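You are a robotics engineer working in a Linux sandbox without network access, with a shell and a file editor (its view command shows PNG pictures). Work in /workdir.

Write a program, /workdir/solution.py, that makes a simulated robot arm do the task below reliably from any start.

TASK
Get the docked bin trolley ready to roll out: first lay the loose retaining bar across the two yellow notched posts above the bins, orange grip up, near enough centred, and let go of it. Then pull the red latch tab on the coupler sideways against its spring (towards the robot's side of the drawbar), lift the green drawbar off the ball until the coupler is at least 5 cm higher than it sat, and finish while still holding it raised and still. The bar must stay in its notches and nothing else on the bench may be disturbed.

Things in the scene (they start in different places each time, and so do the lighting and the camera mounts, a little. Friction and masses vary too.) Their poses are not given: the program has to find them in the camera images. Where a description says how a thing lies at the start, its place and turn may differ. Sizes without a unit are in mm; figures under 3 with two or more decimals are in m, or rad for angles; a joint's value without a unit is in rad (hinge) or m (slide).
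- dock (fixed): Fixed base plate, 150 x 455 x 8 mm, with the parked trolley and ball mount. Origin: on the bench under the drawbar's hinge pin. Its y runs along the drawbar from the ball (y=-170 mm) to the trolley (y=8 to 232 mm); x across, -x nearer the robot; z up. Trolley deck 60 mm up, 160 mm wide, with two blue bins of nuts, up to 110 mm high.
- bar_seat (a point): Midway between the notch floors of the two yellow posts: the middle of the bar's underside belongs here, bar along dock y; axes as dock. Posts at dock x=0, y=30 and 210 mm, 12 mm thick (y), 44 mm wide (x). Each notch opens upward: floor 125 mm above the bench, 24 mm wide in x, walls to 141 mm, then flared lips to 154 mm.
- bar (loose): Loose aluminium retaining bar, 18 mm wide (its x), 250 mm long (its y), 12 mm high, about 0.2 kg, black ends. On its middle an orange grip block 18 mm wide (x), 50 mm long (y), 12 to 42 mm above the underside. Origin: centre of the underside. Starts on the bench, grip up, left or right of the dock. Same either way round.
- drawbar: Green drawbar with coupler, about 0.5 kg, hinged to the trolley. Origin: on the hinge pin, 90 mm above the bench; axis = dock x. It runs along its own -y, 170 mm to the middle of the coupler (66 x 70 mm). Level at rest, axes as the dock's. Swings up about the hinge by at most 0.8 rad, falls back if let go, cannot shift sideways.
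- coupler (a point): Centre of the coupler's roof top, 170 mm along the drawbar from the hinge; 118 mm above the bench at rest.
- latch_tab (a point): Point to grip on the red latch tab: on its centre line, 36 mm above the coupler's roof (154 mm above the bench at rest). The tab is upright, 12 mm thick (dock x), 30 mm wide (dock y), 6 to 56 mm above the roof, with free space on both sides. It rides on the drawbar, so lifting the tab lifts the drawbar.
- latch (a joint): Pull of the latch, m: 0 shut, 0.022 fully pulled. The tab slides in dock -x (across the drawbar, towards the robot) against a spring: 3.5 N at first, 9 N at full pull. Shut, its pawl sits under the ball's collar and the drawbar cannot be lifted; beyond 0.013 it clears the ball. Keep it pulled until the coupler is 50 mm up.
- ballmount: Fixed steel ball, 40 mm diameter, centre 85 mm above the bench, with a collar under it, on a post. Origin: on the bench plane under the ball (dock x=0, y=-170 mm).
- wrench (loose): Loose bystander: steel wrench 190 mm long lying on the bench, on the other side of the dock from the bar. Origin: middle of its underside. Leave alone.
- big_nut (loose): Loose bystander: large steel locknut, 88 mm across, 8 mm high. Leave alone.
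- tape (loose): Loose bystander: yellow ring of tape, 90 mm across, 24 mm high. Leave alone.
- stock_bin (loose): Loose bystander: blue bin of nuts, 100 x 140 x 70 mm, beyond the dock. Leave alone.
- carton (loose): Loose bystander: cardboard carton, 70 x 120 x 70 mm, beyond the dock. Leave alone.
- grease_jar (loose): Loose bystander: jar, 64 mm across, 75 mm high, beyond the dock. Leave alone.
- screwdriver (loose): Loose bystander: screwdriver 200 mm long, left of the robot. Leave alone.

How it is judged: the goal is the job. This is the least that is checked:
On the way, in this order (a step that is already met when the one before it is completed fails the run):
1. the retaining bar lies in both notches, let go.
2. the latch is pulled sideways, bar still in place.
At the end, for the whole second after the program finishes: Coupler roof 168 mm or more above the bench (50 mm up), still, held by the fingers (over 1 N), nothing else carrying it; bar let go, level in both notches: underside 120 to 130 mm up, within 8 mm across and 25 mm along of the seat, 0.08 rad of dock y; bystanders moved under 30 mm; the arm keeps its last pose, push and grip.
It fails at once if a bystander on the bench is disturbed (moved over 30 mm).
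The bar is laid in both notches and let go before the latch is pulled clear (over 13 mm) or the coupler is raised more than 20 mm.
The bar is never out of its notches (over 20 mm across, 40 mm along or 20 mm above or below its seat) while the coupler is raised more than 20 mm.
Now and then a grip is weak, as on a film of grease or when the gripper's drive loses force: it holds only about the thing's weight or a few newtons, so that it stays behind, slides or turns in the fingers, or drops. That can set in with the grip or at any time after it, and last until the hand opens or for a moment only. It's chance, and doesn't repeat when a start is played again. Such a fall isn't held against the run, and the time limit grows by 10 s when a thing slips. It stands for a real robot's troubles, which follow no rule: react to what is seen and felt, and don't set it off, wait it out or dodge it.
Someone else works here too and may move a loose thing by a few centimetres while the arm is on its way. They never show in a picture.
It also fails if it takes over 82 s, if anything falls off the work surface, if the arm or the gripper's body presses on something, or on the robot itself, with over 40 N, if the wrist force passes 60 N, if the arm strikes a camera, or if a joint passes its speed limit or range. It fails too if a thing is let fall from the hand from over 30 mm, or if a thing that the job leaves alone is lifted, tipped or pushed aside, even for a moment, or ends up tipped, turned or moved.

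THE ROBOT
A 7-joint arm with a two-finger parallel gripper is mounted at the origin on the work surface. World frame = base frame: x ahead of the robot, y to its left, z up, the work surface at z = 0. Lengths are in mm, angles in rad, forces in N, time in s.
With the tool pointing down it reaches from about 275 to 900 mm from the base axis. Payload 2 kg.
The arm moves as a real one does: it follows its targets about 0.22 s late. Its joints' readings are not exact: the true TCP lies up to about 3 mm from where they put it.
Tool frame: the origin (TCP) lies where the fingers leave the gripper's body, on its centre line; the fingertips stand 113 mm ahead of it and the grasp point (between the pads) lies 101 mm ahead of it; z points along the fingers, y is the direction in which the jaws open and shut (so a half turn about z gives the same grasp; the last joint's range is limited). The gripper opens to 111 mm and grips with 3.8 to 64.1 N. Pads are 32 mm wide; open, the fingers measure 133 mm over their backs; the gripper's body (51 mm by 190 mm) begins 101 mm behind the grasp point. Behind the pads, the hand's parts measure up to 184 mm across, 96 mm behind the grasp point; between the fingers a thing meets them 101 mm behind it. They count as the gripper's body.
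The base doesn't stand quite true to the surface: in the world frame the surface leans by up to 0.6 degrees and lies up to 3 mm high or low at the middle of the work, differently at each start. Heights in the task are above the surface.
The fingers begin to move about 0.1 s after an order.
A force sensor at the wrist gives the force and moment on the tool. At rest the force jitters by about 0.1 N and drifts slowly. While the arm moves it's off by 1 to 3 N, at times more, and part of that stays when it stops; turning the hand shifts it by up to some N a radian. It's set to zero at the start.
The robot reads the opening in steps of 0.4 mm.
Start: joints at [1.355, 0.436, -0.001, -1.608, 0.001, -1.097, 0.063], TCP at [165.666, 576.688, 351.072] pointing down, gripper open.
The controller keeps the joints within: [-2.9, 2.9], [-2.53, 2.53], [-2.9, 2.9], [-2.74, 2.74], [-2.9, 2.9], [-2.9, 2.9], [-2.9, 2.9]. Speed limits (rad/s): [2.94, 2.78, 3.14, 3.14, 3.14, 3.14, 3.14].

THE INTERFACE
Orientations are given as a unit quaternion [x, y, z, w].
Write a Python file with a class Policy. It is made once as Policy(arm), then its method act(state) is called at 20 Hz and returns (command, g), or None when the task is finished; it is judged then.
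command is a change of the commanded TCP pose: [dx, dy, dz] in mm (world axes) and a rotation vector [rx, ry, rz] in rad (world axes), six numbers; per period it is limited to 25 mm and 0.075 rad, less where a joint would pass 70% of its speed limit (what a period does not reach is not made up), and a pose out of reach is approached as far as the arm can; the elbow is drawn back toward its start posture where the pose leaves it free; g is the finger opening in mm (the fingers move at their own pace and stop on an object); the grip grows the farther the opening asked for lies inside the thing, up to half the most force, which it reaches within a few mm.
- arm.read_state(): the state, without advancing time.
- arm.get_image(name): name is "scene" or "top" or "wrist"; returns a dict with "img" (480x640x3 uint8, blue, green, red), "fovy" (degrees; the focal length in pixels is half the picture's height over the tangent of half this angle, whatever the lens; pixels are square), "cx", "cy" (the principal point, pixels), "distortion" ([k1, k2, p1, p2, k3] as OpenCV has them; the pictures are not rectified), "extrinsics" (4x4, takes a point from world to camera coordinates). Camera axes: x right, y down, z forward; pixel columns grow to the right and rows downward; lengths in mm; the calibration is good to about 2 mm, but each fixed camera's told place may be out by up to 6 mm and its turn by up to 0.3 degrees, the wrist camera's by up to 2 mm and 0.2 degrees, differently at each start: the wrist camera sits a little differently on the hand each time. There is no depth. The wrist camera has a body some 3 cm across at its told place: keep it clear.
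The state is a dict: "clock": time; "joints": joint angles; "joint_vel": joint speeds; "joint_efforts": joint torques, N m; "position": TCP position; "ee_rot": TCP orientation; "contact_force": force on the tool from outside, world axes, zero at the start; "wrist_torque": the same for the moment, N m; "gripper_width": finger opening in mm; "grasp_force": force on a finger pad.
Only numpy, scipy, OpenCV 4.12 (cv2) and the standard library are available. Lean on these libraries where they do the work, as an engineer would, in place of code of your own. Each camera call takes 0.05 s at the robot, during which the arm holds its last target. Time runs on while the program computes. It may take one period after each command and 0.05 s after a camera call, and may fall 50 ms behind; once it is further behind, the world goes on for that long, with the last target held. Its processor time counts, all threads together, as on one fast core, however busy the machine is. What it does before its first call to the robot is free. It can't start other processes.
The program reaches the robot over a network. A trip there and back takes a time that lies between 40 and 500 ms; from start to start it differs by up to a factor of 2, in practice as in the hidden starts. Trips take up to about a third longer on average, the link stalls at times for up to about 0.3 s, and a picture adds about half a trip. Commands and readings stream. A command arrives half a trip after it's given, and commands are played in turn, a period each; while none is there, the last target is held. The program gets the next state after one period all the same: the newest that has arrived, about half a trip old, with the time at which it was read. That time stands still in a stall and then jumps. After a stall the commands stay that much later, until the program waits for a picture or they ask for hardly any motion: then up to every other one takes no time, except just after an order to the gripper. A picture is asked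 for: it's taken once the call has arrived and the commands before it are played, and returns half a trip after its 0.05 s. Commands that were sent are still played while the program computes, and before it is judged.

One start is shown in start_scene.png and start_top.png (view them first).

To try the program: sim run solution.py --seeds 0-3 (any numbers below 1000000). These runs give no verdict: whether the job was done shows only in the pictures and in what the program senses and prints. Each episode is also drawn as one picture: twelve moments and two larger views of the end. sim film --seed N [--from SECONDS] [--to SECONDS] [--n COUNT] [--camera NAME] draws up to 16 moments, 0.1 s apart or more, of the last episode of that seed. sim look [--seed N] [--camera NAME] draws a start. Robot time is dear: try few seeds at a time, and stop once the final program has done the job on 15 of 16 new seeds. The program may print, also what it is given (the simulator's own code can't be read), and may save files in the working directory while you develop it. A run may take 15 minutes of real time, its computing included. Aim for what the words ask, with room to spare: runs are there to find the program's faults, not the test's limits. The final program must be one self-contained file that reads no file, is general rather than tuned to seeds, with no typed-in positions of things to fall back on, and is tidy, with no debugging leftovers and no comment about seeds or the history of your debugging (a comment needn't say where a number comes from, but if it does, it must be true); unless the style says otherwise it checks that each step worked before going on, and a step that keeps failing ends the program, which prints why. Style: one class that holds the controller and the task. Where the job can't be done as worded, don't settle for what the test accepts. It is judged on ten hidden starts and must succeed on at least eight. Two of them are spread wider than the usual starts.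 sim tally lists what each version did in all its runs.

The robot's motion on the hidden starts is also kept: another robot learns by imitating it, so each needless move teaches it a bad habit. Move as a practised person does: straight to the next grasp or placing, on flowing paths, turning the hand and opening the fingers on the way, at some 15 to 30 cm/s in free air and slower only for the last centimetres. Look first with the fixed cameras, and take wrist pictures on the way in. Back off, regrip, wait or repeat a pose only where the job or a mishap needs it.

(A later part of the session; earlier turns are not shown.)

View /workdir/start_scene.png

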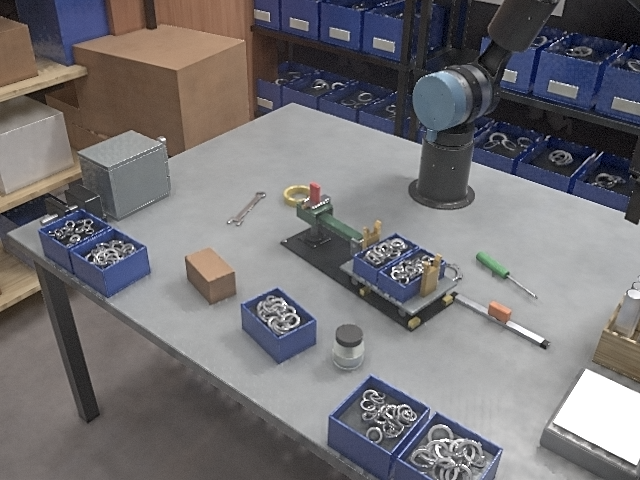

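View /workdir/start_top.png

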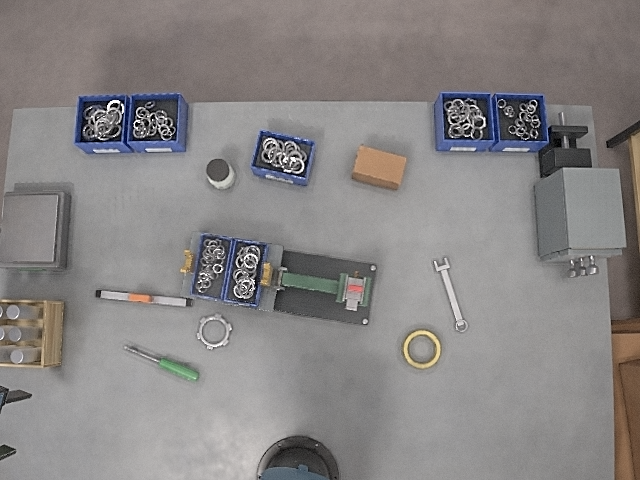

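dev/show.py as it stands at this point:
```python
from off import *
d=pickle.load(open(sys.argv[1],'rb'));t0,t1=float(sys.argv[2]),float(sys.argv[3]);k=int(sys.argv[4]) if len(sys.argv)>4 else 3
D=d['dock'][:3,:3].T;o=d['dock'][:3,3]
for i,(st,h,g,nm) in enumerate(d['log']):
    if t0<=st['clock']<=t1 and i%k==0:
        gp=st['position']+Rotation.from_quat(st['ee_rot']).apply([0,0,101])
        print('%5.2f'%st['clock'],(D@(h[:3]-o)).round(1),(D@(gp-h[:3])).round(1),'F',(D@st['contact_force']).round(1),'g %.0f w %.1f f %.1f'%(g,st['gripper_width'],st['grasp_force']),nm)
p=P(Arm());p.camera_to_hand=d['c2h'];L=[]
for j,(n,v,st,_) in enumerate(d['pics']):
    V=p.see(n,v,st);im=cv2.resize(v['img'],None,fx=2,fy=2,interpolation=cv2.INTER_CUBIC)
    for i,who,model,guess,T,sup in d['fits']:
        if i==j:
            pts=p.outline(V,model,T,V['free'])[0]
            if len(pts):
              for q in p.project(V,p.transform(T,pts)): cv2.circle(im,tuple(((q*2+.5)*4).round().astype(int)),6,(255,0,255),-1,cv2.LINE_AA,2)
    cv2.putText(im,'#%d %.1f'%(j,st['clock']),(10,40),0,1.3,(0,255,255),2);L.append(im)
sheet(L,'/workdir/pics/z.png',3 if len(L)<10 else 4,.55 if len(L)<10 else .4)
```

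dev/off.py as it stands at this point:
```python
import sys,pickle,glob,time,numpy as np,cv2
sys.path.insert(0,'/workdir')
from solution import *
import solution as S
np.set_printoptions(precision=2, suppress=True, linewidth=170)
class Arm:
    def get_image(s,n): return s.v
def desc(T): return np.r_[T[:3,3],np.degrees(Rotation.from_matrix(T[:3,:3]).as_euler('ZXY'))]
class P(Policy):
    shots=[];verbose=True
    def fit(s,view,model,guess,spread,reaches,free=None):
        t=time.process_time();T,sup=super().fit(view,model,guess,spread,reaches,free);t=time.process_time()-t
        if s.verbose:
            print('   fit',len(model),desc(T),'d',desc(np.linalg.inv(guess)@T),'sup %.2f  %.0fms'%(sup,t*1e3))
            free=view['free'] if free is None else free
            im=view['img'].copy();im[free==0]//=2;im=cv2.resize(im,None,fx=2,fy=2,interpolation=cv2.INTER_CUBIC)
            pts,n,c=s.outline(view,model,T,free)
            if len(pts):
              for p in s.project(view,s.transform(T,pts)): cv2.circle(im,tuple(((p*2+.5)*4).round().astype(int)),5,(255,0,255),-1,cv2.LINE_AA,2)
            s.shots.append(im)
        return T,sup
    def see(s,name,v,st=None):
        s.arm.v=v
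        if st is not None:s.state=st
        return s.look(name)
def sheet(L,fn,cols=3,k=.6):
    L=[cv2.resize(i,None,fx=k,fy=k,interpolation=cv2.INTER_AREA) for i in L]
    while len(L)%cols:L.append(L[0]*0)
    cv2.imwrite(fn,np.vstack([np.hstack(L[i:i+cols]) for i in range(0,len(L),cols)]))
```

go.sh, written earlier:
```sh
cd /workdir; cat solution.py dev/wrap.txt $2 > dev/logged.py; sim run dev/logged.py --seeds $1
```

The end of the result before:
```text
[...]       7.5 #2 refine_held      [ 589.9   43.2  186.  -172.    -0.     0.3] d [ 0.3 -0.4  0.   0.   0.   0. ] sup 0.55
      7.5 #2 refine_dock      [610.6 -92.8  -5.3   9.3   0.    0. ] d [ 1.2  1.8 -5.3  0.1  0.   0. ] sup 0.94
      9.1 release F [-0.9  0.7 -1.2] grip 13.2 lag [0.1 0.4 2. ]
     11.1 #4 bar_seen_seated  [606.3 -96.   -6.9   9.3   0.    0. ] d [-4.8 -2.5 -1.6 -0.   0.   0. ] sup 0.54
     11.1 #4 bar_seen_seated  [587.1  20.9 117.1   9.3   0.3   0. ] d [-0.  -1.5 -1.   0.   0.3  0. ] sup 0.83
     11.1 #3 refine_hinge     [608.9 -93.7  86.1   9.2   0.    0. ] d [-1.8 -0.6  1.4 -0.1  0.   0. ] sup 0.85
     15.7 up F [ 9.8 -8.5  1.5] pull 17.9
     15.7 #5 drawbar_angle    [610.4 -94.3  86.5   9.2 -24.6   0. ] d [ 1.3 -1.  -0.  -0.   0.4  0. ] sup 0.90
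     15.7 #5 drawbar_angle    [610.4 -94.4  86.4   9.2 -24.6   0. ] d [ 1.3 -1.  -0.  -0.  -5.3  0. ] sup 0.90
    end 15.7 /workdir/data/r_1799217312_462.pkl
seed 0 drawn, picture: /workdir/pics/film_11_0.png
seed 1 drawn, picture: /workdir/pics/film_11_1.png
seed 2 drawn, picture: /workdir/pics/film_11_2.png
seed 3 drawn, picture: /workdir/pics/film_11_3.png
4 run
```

```bash
cd /workdir/dev; python3 show.py ../data/r_1799217338_728.pkl 4.5 24 3
```

View /workdir/pics/z.png

View /workdir/pics/film_11_2.png

```text
 4.62 [ -9.8 483.   28.8] [-0.2  0.6  2.8] F [ 0.1 -0.3  0. ] g 0 w 55.9 f 0.0 reach_and_grip/wait
 4.77 [ -9.8 483.   28.8] [0.2 0.8 1.7] F [0.1 0.2 0.1] g 0 w 55.9 f 0.0 reach_and_grip/wait
 4.92 [ -9.8 483.   28.8] [0.3 0.7 1.2] F [ 0.2 -0.2  0. ] g 0 w 38.1 f 0.0 reach_and_grip/wait
 5.08 [ -9.8 483.   29.9] [ 0.3  0.7 -0.2] F [-1.  -0.6  6.1] g 0 w 17.8 f 32.0 pick_and_place/move
 5.23 [ -9.8 483.   41.1] [  0.3   0.7 -11.6] F [0.2 0.2 0.8] g 0 w 18.1 f 8.8 pick_and_place/move
 5.38 [ -9.8 483.   62.5] [  0.3   0.6 -33.3] F [0.4 0.1 0.4] g 0 w 18.1 f 7.0 pick_and_place/move
 5.53 [ -9.7 482.5  85.5] [  0.3   1.1 -56.4] F [0.5 0.4 0.4] g 0 w 18.1 f 7.0 pick_and_place/move
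 5.65 [ -9.5 475.7 114.5] [ -1.3   6.7 -83.2] F [ 0.1  0.4 -1.8] g 0 w 18.1 f 7.0 pick_and_place/move
 5.83 [ -9.  461.3 150.7] [  -1.8   21.  -101.8] F [-0.2  0.2 -1.3] g 0 w 17.8 f 7.0 pick_and_place/move
 5.97 [ -8.8 456.1 164.2] [ -0.6  27.4 -92.3] F [-0.4  0.8 -0.5] g 111 w 3.3 f 0.0 search_bar/move
 6.12 [ -8.8 456.1 175.5] [ -0.7  24.1 -78.8] F [ 0.2  0.4 -0.1] g 111 w 0.4 f 0.0 search_bar/move
 6.26 [ -8.8 456.1 194.4] [ -0.6  15.9 -70.4] F [ 0.2 -1.7  0.1] g 111 w 0.4 f 0.0 search_bar/move
 6.43 [ -8.8 456.1 202.6] [  1.3   5.6 -45.5] F [ 0.7 -0.2  0.7] g 111 w 22.9 f 0.0 search_bar/move
 6.54 [ -8.8 456.1 203.1] [  0.7   2.3 -37.9] F [ 1.2 -0.3 -0.1] g 111 w 53.4 f 0.0 settle/wait
 6.73 [ -8.8 456.1 203.1] [ -0.1   0.2 -21.1] F [ 1.2  0.6 -0.8] g 111 w 104.9 f 0.0 settle/wait
 6.86 [ -8.8 456.1 203.1] [ 0.6  0.7 -8.2] F [0.8 0.2 1. ] g 111 w 110.7 f 0.0 settle/wait
 8.38 [ -8.8 456.8 201.3] [ 0.  -0.2  2.1] F [-0.2 -0.  -0.1] g 111 w 111.1 f 0.0 approach_bar/move
 8.53 [ -8.1 463.6 182.3] [-0.6 -7.1 21.2] F [ 0.1  0.1 -0.2] g 111 w 111.1 f 0.0 approach_bar/move
 8.68 [ -7.  476.1 147.5] [ -1.8 -19.6  55.9] F [ 0.1 -0.  -0. ] g 111 w 111.1 f 0.0 approach_bar/move
 8.83 [ -6.3 483.5 127. ] [ -2.  -26.6  76. ] F [-0.5 -0.9  0.8] g 111 w 111.1 f 0.0 approach_bar/move
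 8.97 [ -6.2 484.5 124.5] [ -0.1 -23.6  70.8] F [-0.3 -0.8  0.7] g 111 w 111.1 f 0.0 approach_bar/move
 9.57 [ -6.2 484.4 121.3] [-0.1 -0.2  5.2] F [ 0.5 -0.   0.2] g 56 w 111.1 f 0.0 reach_and_grip/move
 9.62 [ -6.3 483.9 105.6] [ 0.2  0.4 20.9] F [-0.1 -0.3 -0.2] g 56 w 111.1 f 0.0 reach_and_grip/move
 9.85 [ -6.4 483.4  83.3] [ 0.6  1.2 42.5] F [ 0.  -0.1  0.1] g 56 w 107.8 f 0.0 reach_and_grip/move
10.02 [ -7.  483.   60.9] [ 0.8  1.9 63.7] F [-0.2 -0.1  0.4] g 56 w 66.1 f 0.0 reach_and_grip/move
10.18 [ -7.9 482.9  41.8] [ 1.7  3.1 77.2] F [ 0.  -0.   0.9] g 56 w 56.3 f 0.0 reach_and_grip/move
10.28 [ -8.4 482.9  31.7] [ 2.5  3.2 77.9] F [ 0.3 -0.7  0.4] g 56 w 55.9 f 0.0 reach_and_grip/move
10.44 [ -8.5 482.9  29.3] [ 2.6  1.1 56.6] F [-0.1 -0.2  0.1] g 56 w 55.9 f 0.0 reach_and_grip/move
10.61 [ -8.5 482.9  29.3] [ 2.  -0.1 32.4] F [ 0.8 -0.5 -0.8] g 56 w 55.9 f 0.0 reach_and_grip/wait
10.78 [ -8.5 482.9  29.3] [ 0.6 -0.  13.5] F [ 0.4  0.2 -0.5] g 56 w 55.9 f 0.0 reach_and_grip/wait
10.92 [ -8.5 482.9  29.3] [0.1 0.1 5. ] F [-0.1 -0.2  0.4] g 0 w 55.9 f 0.0 reach_and_grip/wait
11.05 [ -8.5 482.9  29.3] [0.3 0.5 2.3] F [0.1 0.  0.2] g 0 w 55.9 f 0.0 reach_and_grip/wait
11.22 [ -8.5 482.9  29.3] [0.4 0.7 1.5] F [-0.1  0.2  0.2] g 0 w 55.5 f 0.0 reach_and_grip/wait
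11.37 [ -8.5 482.9  29.3] [0.2 0.6 0.9] F [ 0.2 -0.3  0.1] g 0 w 22.1 f 0.0 reach_and_grip/wait
11.51 [ -8.5 482.9  32.5] [ 0.3  0.7 -2.3] F [-0.1 -0.1  6. ] g 0 w 17.8 f 31.8 pick_and_place/move
11.67 [ -8.5 482.9  48.2] [  0.3   0.7 -18.1] F [-0.1 -0.1  6. ] g 0 w 17.8 f 31.8 pick_and_place/move
11.82 [ -8.5 482.9  70.5] [  0.3   0.7 -40.4] F [-0.1 -0.1  6. ] g 0 w 17.8 f 31.8 pick_and_place/move
11.94 [ -8.5 481.2  94.7] [  0.2   2.4 -64.5] F [1.1 0.5 2.8] g 0 w 17.8 f 31.8 pick_and_place/move
12.12 [ -8.2 471.3 126.6] [ -2.2  10.4 -89.7] F [ 0.2 -0.2 -4.2] g 0 w 17.8 f 31.8 pick_and_place/move
12.27 [ -7.7 455.9 163.6] [  -1.2   27.  -106.9] F [ 1.3 -0.9 -2. ] g 0 w 17.8 f 31.8 pick_and_place/move
12.41 [ -7.2 439.7 200. ] [  -1.1   43.6 -121.2] F [-0.2  1.  -1.6] g 0 w 17.8 f 31.8 pick_and_place/move
12.53 [ -6.4 414.5 223.1] [  -2.3   65.5 -124.6] F [ 0.9 -0.8 -3.4] g 0 w 17.8 f 31.8 pick_and_place/move
12.68 [ -5.3 376.6 227. ] [ -3.8  93.4 -95. ] F [-0.3  0.3 -1.4] g 0 w 17.8 f 31.8 pick_and_place/move
12.88 [ -4.  336.1 227. ] [ -3.6 115.3 -48.4] F [-0.8  2.3 -0.6] g 0 w 17.8 f 31.8 pick_and_place/move
12.99 [ -2.8 295.7 227. ] [ -3.5 141.8 -23.2] F [ 0.5  0.3 -0.8] g 0 w 17.8 f 31.8 pick_and_place/move
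13.16 [ -1.5 255.2 227. ] [ -3.7 150.2  -3.8] F [ 1.6  0.7 -1.4] g 0 w 17.8 f 31.8 pick_and_place/move
13.32 [ -0.3 214.7 226.9] [ -3.9 150.3   1. ] F [ 0.6  1.7 -2.2] g 0 w 17.8 f 31.8 pick_and_place/move
13.43 [  1.  174.8 223.8] [ -4.2 161.4   5. ] F [ 0.  -0.2 -1.9] g 0 w 17.8 f 31.8 pick_and_place/move
13.62 [  2.  140.4 214.8] [ -3.4 144.2  14.4] F [ 0.6 -1.9 -0.6] g 0 w 17.8 f 31.8 pick_and_place/move
13.77 [  2.4 126.6 210.1] [ -2.5 117.6  19.1] F [-0.4  0.3 -2.8] g 0 w 17.8 f 31.8 pick_and_place/move
13.89 [  2.4 125.8 209.8] [-1.2 84.9 18.6] F [-0.8  0.5 -1.3] g 0 w 17.8 f 31.8 lay_down/move
14.53 [  2.  124.9 206.8] [0.8 3.6 4.7] F [-0.2 -0.  -2.7] g 0 w 17.8 f 31.8 lay_down/move
14.68 [  0.7 122.5 198.2] [ 1.8  5.1 12.4] F [ 0.2  0.1 -2.1] g 0 w 17.8 f 31.8 lay_down/move
14.84 [ -0.4 120.5 188.1] [ 2.9  6.4 22.2] F [-0.   0.  -2.3] g 0 w 17.8 f 31.8 lay_down/move
14.99 [ -0.6 120.  177.6] [ 3.1  5.8 31.1] F [-0.3 -0.2 -1.7] g 0 w 17.8 f 31.8 lay_down/move
15.12 [ -0.6 120.  167.2] [ 2.4  4.3 36.8] F [-0.1  0.5 -1.2] g 0 w 17.8 f 31.8 lay_down/move
15.27 [ -0.6 120.  157.9] [ 1.1  2.  37.7] F [-0.7 -0.1 -2.2] g 18 w 17.8 f 31.8 lay_down/move
15.44 [ -0.6 120.  153. ] [ 0.3  0.4 31. ] F [ 0.2  0.1 -1.7] g 18 w 17.8 f 31.8 lay_down/move
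15.59 [ -0.6 120.  151.5] [ 0.2  0.4 22.2] F [ 0.1 -0.1 -1.8] g 18 w 17.8 f 31.8 lay_down/move
15.72 [ -0.6 120.  151.4] [ 0.1  0.4 14. ] F [ 0.8  0.4 -2. ] g 18 w 18.1 f 16.9 lay_down/wait
15.87 [ -0.6 120.  151.4] [-0.1  0.4  6.2] F [-0.2  0.4 -1.9] g 18 w 18.1 f 16.9 lay_down/wait
16.03 [ -0.6 120.  151.4] [0.  0.4 2.1] F [ 0.1 -0.2 -1.5] g 44 w 18.1 f 16.6 release/wait
16.16 [ -0.6 120.  151.4] [0.3 0.5 1.3] F [-0.7  0.6  2.2] g 44 w 17.8 f 13.0 release/wait
16.33 [ -0.6 120.  151.4] [0.3 0.5 1.3] F [-2.2  0.4  8.8] g 44 w 17.8 f 13.0 release/wait
16.48 [ -0.6 120.  152.5] [ 0.6  0.6 -0.2] F [ 0.1 -0.1  0.2] g 44 w 36.7 f 0.0 go_above_tab/move
16.62 [ -0.6 120.  163.7] [  0.3   0.6 -11.9] F [-0.3  0.  -0.1] g 44 w 43.6 f 0.0 go_above_tab/move
16.78 [ -0.6 118.4 184.3] [  0.2   2.2 -32.6] F [-0.  -0.2  0.1] g 44 w 43.9 f 0.0 go_above_tab/move
16.79 [ -0.6  99.9 197.5] [  0.1  20.7 -45.8] F [ 0.2 -0.   0.1] g 44 w 43.9 f 0.0 go_above_tab/move
17.08 [ -0.5  62.2 201. ] [ -1.5  57.8 -45.4] F [-0.3  1.2 -0. ] g 44 w 43.9 f 0.0 go_above_tab/move
17.23 [ -0.4  21.8 203.1] [ -0.5  98.6 -38.5] F [ 0.3  0.9 -0.8] g 44 w 43.9 f 0.0 go_above_tab/move
17.37 [ -0.3 -18.6 205.2] [ -0.4 137.9 -27.3] F [ 0.   2.3 -0.2] g 44 w 43.9 f 0.0 go_above_tab/move
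17.54 [ -0.2 -59.1 207.3] [  0.6 161.8 -12.9] F [0.6 1.8 0.8] g 44 w 43.9 f 0.0 go_above_tab/move
17.69 [ -0.1 -99.5 209.4] [  0.9 169.1  -8.8] F [-0.2 -0.1  0.2] g 44 w 43.9 f 0.0 go_above_tab/move
17.82 [  -0.1 -139.2  211.4] [  0.9 174.4  -8.2] F [0.9 0.9 0.4] g 44 w 43.9 f 0.0 go_above_tab/move
17.98 [  -0.  -165.3  212.8] [  1.  158.3  -6.4] F [-0.7  0.5  1.1] g 44 w 43.9 f 0.0 go_above_tab/move
18.12 [  -0. -170.  213.] [  1.2 124.9  -4.1] F [0.3 0.6 0.5] g 44 w 43.9 f 0.0 go_above_tab/move
19.36 [  -0.4 -170.2  209.8] [0.5 0.8 3.5] F [-0.   0.2 -0.2] g 44 w 43.9 f 0.0 reach_and_grip/move
19.48 [  -1.6 -170.9  194.2] [ 1.7  1.4 19.2] F [-0.2  0.2 -0.1] g 44 w 43.9 f 0.0 reach_and_grip/move
19.66 [  -2.2 -171.2  172.9] [ 2.4  1.7 40.4] F [ 0.2  0.2 -0. ] g 44 w 43.9 f 0.0 reach_and_grip/move
19.80 [  -2.3 -171.2  157.6] [ 3.   1.6 54.2] F [ 0.2 -0.   1. ] g 44 w 43.9 f 0.0 reach_and_grip/move
19.95 [  -2.3 -171.2  151.7] [ 2.   0.9 50.5] F [ 0.5  0.4 -0.3] g 44 w 43.9 f 0.0 reach_and_grip/move
20.11 [  -2.3 -171.2  151.1] [ 0.6  0.5 32.4] F [0.2 0.3 0. ] g 44 w 43.9 f 0.0 reach_and_grip/move
20.26 [  -2.3 -171.2  151.1] [-0.3  0.5 14.8] F [ 0.3  0.4 -0.3] g 44 w 43.9 f 0.0 reach_and_grip/wait
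20.42 [  -2.3 -171.2  151.1] [-0.4  0.5  4.6] F [-0.2 -0.2 -0.1] g 0 w 43.9 f 0.0 reach_and_grip/wait
20.56 [  -2.3 -171.2  151.1] [0.2 0.6 1.9] F [0.2 0.1 0. ] g 0 w 43.9 f 0.0 reach_and_grip/wait
20.68 [  -2.3 -171.2  151.1] [0.4 0.7 1.3] F [0.1 0.3 0. ] g 0 w 43.9 f 0.0 reach_and_grip/wait
20.84 [  -2.3 -171.2  151.1] [0.5 0.5 0.7] F [ 1.3 -0.   0.9] g 0 w 12.0 f 30.0 raise_drawbar/move
21.01 [  -5.5 -171.2  151.1] [3.7 0.5 0.6] F [-1.8  2.6 13.2] g 0 w 12.0 f 32.0 raise_drawbar/move
21.16 [ -14.5 -171.2  151.1] [12.7  0.5  0.6] F [-2.3  3.  14. ] g 0 w 12.0 f 32.0 raise_drawbar/move
21.32 [ -22.5 -171.2  151.1] [20.7  0.5  0.6] F [-0.8  2.2 12.6] g 0 w 12.0 f 32.0 raise_drawbar/move
21.46 [ -24.7 -171.2  151.1] [22.8  0.5  0.6] F [ 4.2  3.1 10.4] g 0 w 12.0 f 32.1 raise_drawbar/move
21.61 [ -24.8 -171.2  151.1] [18.3  0.6  0.7] F [4.8 0.8 8.5] g 0 w 12.0 f 32.1 raise_drawbar/wait
21.76 [ -24.8 -171.2  151.1] [11.4  0.6  0.7] F [ 7.  -1.4  3.4] g 0 w 12.0 f 32.1 raise_drawbar/wait
21.90 [ -24.8 -171.   151.8] [7.  0.3 0.1] F [ 8.1 -1.   1.9] g 0 w 12.0 f 32.1 raise_drawbar/move
22.04 [ -24.8 -168.1  158.7] [ 5.2 -2.6 -6.9] F [8.4 1.9 2.9] g 0 w 12.0 f 32.1 raise_drawbar/move
22.18 [ -24.8 -162.1  171.7] [  4.8  -8.6 -19.8] F [8.4 1.9 3.5] g 0 w 12.0 f 32.1 raise_drawbar/move
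22.36 [ -24.7 -154.8  184.8] [  4.3 -15.9 -32.8] F [ 8.6  1.3 -2.3] g 0 w 12.0 f 32.1 raise_drawbar/move
22.52 [ -24.7 -146.4  197.2] [  3.4 -23.1 -42. ] F [ 8.9  2.6 -4.9] g 0 w 12.0 f 32.1 raise_drawbar/move
22.66 [ -24.7 -137.2  208.7] [  3.3 -28.7 -44.3] F [ 8.4 -0.5 -3.5] g 0 w 12.0 f 32.0 raise_drawbar/move
22.80 [ -24.7 -130.4  216.3] [  3.8 -29.6 -39.5] F [ 7.2 -4.6 -1.7] g 0 w 12.0 f 32.0 raise_drawbar/move
22.96 [ -24.7 -129.   217.7] [  4.6 -23.  -27.2] F [ 6.7 -7.2 -1.2] g 0 w 12.0 f 32.0 raise_drawbar/move
23.07 [ -24.7 -129.   217.7] [  4.7 -16.4 -17.6] F [ 7.9 -9.8  1.5] g 0 w 12.0 f 32.0 raise_drawbar/wait
23.23 [ -24.7 -129.   217.7] [ 4.8 -7.3 -6. ] F [  9.6 -12.3   3.8] g 0 w 12.0 f 32.1 raise_drawbar/wait
```

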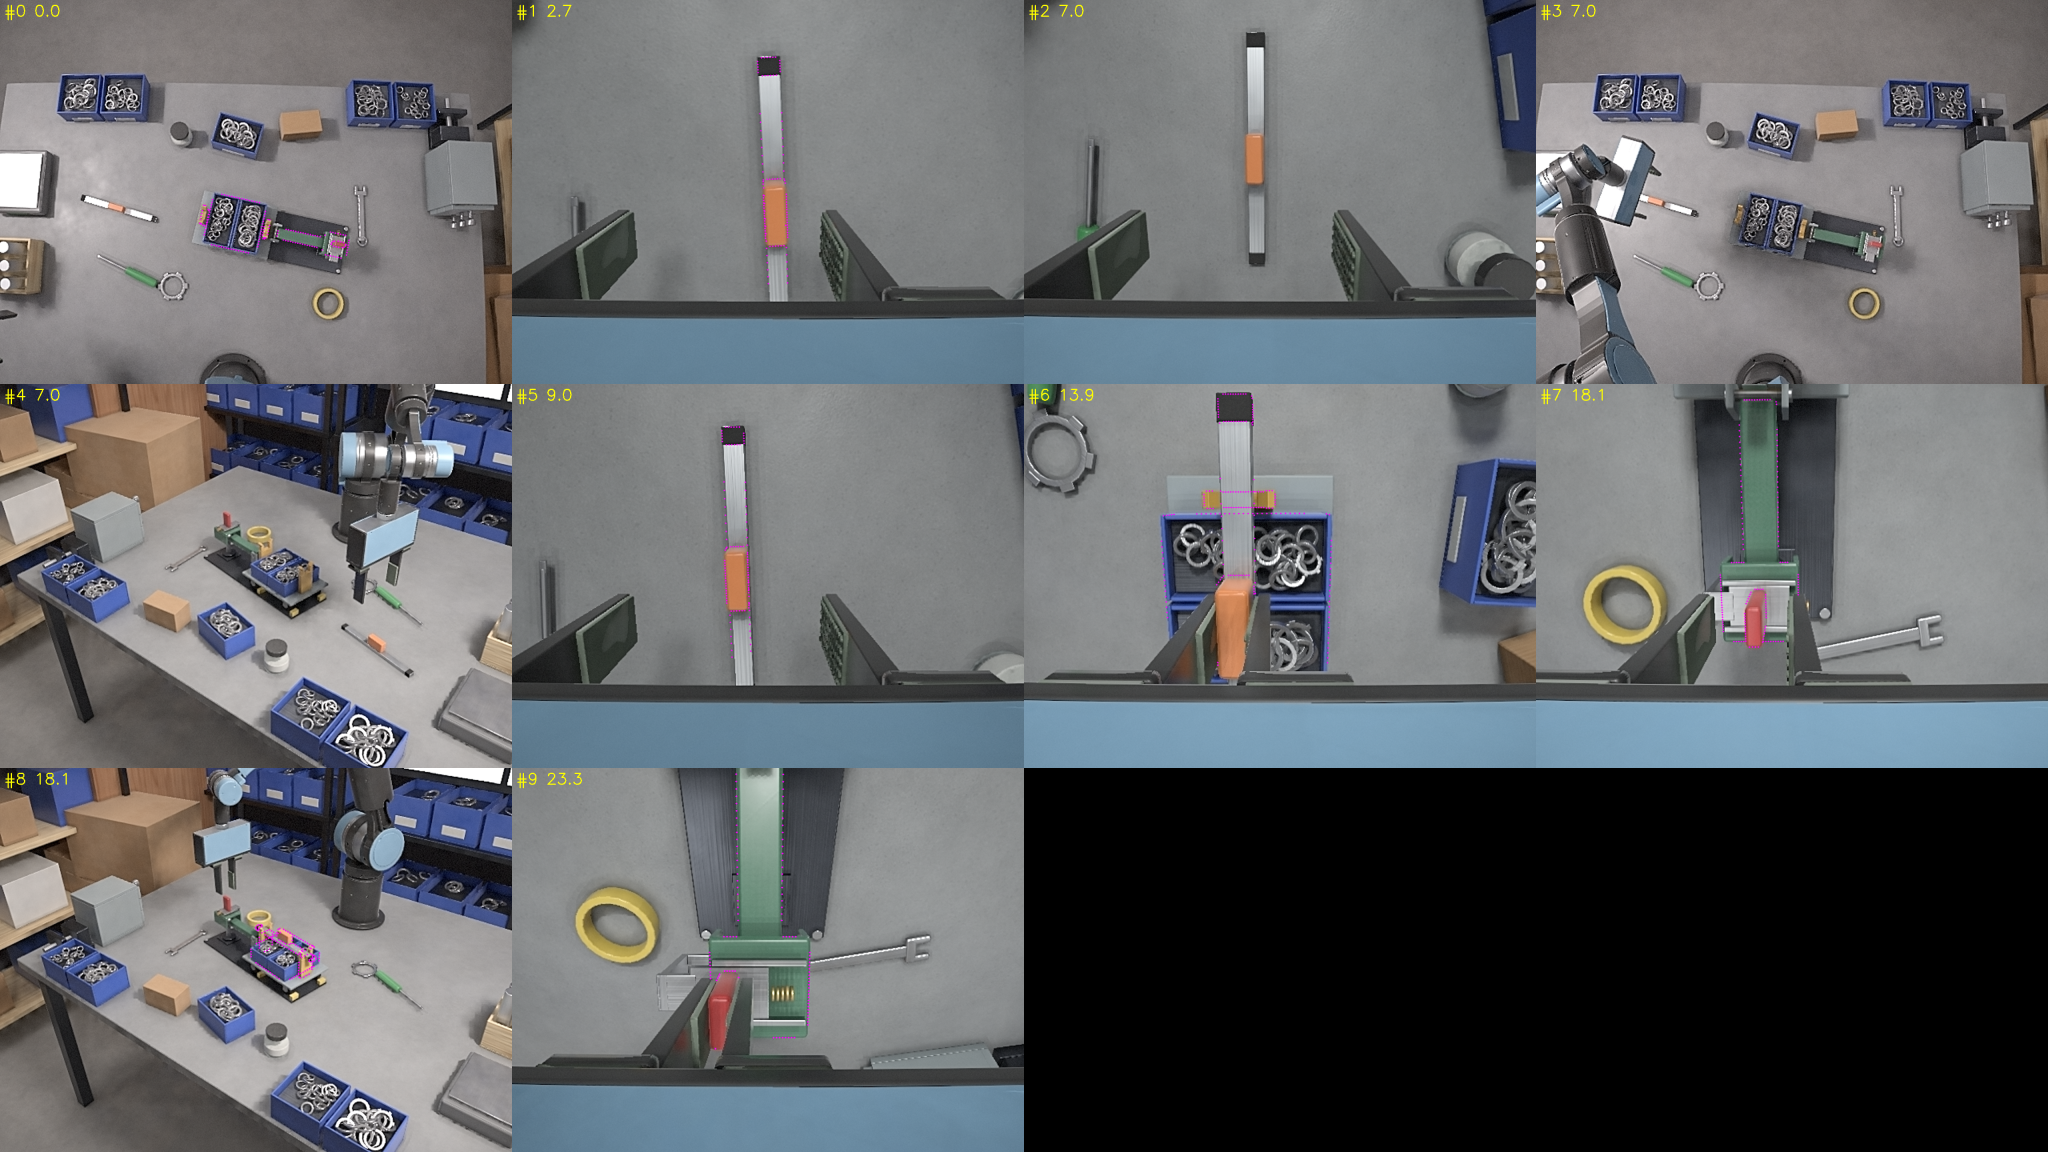

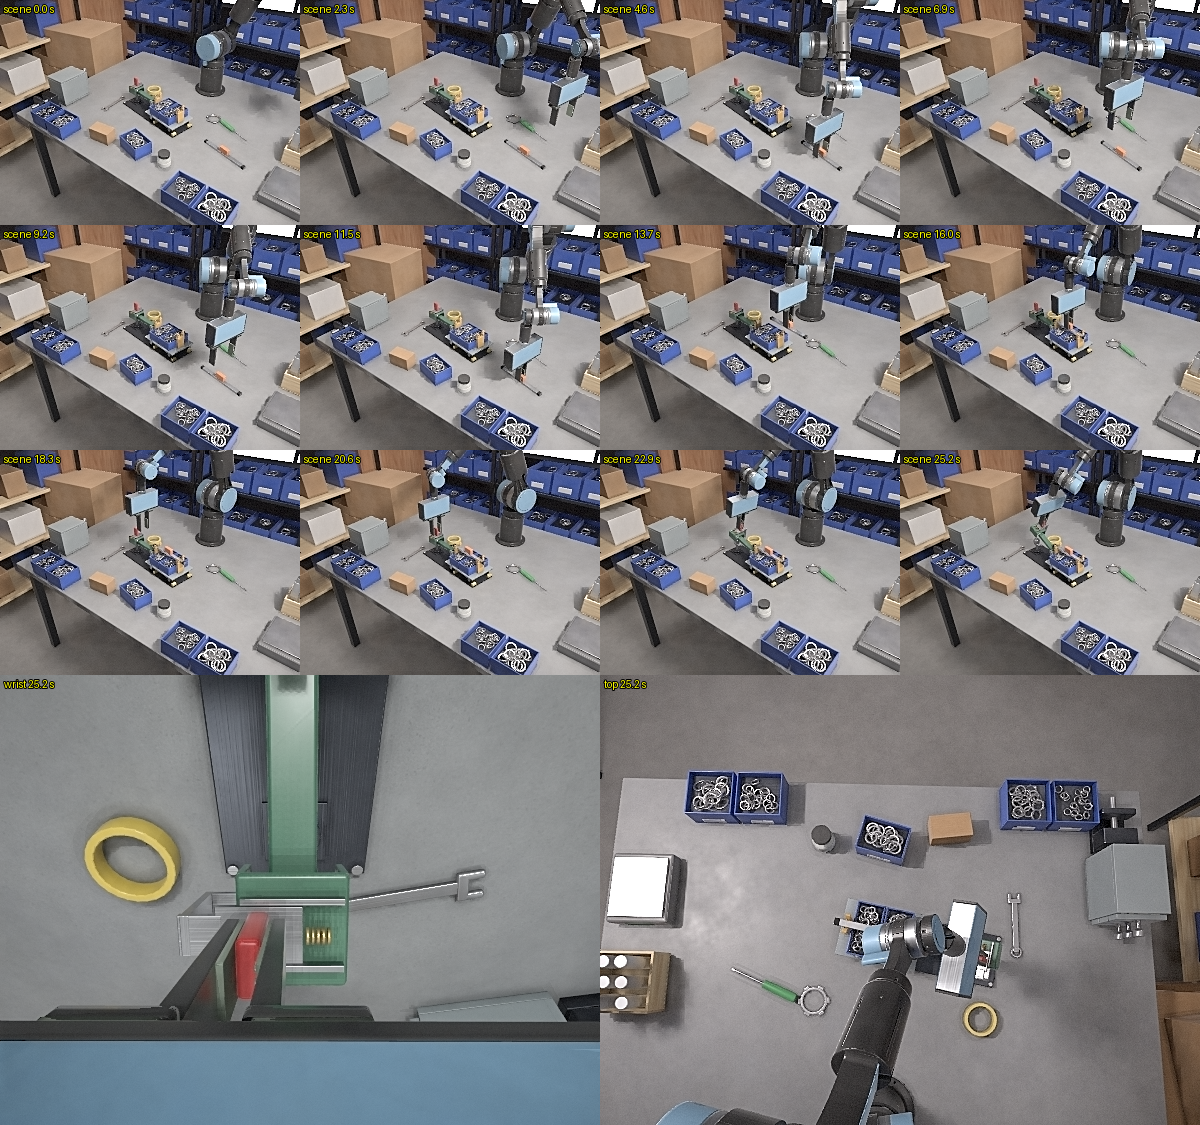

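```bash
cd /workdir; cat > dev/drop.txt <<'E'
_L=Policy
class Policy(_L):
    n=0;left=None
    def act(s,st):
        c=super().act(st)
        if c is None: return c
        if s.log[-1][3]=='pick_and_place/move' and s.left is None:
            s.n+=1
            if not hasattr(s,'when'): s.when=int(np.random.default_rng().integers(LO,HI))
            if s.n==s.when: s.left=9;print('DROP at',s.n,s.hand)
        if s.left:
            s.left-=1;return c[0],18.6
        return c
LO,HI=18,48
E
bash dev/go.sh 4-7 dev/drop.txt; cd dev; python3 - <<'E'
from off import *
for f,t in (('r_1799217338_728',2.5),('r_1799217312_462',2.0)):
    d=pickle.load(open('../data/%s.pkl'%f,'rb'));b=[x for x in d['fits'] if x[1]=='refine_bar'][0][4]
    for st,*_ in d['log']:
        if abs(st['clock']-t)<.1: print(st['clock'],st['position']-[0,0,101]-b[:3,3])
E
```

```text
seed 4: ran (14.92 s)
  peaks (forces smoothed over 0.04 s; joint_speed as a share of its limit): {'wrist_N': 2.14, 'joint_speed': 0.43}
  printed:
    /workdir/dev/logged.py:344: UserWarning: Gimbal lock detected. Setting third angle to zero since it is not possible to uniquely determine all angles.
      upright = self.least_turn([bar @ self.grip_frame(BLOCK_CENTRE, way) for way in (1, -1)])
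      0.0 #0 find_dock        [442.1 -37.8   0.   -1.1   0.    0. ] d [ 0.6  0.2  0.  -0.5  0.   0. ] sup 0.83
      5.0 #1 refine_bar       [ 518.8 -398.3   -2.4   63.5    0.     0. ] d [-0.5 -1.5 -2.4  1.6  0.   0. ] sup 0.89
    DROP at 28 [ 503.6 -300.   222.    -0.7    0.     0. ]
    The bar slipped out of the fingers.
     13.2 #5 refine_bar       [ 475.9 -311.7   12.   108.7    3.9  -94.6] d [-5.5  1.  -1.  -3.9 -0.1 -4.6] sup 0.83
    Giving up: the bar lies on its side
    end 13.2 /workdir/data/r_1799217420_752.pkl
seed 5: ran (32.65 s)
  peaks (forces smoothed over 0.04 s; joint_speed as a share of its limit): {'wrist_N': 7.62, 'joint_speed': 0.3}
  printed:
      0.0 #0 find_dock        [560.9  69.6   0.   -3.1   0.    0. ] d [ 1.2  2.4  0.  -0.2  0.   0. ] sup 0.84
      5.0 #1 refine_bar       [ 523.2 -342.6   -9.2   -1.6    0.     0. ] d [-0.2 -0.4 -9.2 -1.6  0.   0. ] sup 0.93
    DROP at 35 [ 538.9 -154.1  222.     1.5    0.     0. ]
    The bar slipped out of the fingers.
     13.7 #5 refine_bar       [ 464.4 -184.7    0.4   26.     0.     0. ] d [-1.  -2.5  0.4 -0.3  0.   0. ] sup 0.27
    The bar is not where it was expected.
     18.0 #9 refine_bar       [ 466.7 -192.6   -6.6  148.1    0.     0. ] d [-0.2  4.8 -6.6 -0.9  0.   0. ] sup 0.12
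    The bar is not where it was expected.
     22.1 #13 refine_bar       [ 468.8 -193.9  -13.8    2.5    0.     0. ] d [  5.    1.  -13.8  -3.2   0.    0. ] sup 0.21
    The bar is not where it was expected.
     26.4 #17 refine_bar       [ 458.4 -190.7   -1.2  126.3    0.     0. ] d [-1.5 -0.7 -1.2  0.2  0.   0. ] sup 0.09
    The bar is not where it was expected.
     30.8 #21 refine_bar       [ 462.3 -191.2    2.9    4.9    0.     0. ] d [-0.4  4.2  2.9 -1.9  0.   0. ] sup 0.23
    The bar is not where it was expected.
    Giving up: the bar could not be laid in its notches
    end 30.8 /workdir/data/r_1799217444_224.pkl
seed 6: ran (16.32 s, 0.09 s of it while the program computed)
  peaks (forces smoothed over 0.04 s; joint_speed as a share of its limit): {'wrist_N': 2.31, 'joint_speed': 0.42}
  printed:
      0.0 #0 find_dock        [576.1 140.5   0.    9.8   0.    0. ] d [-0.   2.1  0.   0.1  0.   0. ] sup 0.82
      4.6 #1 refine_bar       [ 533.1 -316.1   -0.6   39.1    0.     0. ] d [-0.3 -2.9 -0.6  1.3  0.   0. ] sup 0.91
    DROP at 45 [548.   62.5 222.   -1.2   0.    0. ]
    The bar slipped out of the fingers.
     14.4 #5 refine_bar       [404.9  24.4   8.6  10.7  10.2  98.1] d [-17.6   2.5   3.9   3.4   1.9   7.8] sup 0.69
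    Giving up: the bar lies on its side
    end 14.4 /workdir/data/r_1799217421_14.pkl
seed 7: ran (36.32 s)
  peaks (forces smoothed over 0.04 s; joint_speed as a share of its limit): {'wrist_N': 3.45, 'joint_speed': 0.34}
  printed:
      0.0 #0 find_dock        [538.2   6.9   0.   10.    0.    0. ] d [1.4 0.7 0.  0.3 0.  0. ] sup 0.85
      4.5 #1 refine_bar       [ 429.2 -296.5   -5.4   55.5    0.     0. ] d [ 1.6 -5.9 -5.4  1.6  0.   0. ] sup 0.86
    DROP at 22 [ 437.7 -255.9  205.5   -0.7    0.     0. ]
    The bar slipped out of the fingers.
     12.6 #5 refine_bar       [ 418.7 -298.7    4.7   97.8    0.     0. ] d [-2.4 -4.2  4.7 -3.   0.   0. ] sup 0.10
    The bar is not where it was expected.
     17.8 #9 refine_bar       [ 415.4 -296.7    1.3   61.4    0.     0. ] d [ 0.2 -2.   1.3  1.8  0.   0. ] sup 0.24
    The bar is not where it was expected.
    The bar is not where it was expected.
    The bar is not where it was expected.
    The bar is not where it was expected.
    Giving up: the bar could not be laid in its notches
    end 34.5 /workdir/data/r_1799217450_248.pkl
seed 4 drawn, picture: /workdir/pics/film_15_4.png
seed 5 drawn, picture: /workdir/pics/film_15_5.png
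seed 6 drawn, picture: /workdir/pics/film_15_6.png
seed 7 drawn, picture: /workdir/pics/film_15_7.png
4 run
2.4167 [-149.23   90.16  167.93]
2.475 [-135.93   82.46  163.16]
2.525 [-124.56   75.82  159.06]
2.575 [-113.37   69.35  154.92]
1.9417 [-213.69  118.02  195.8 ]
1.9917 [-202.76  111.08  192.09]
2.05 [-190.03  102.93  187.69]
2.0917 [-181.1    96.87  184.37]
```

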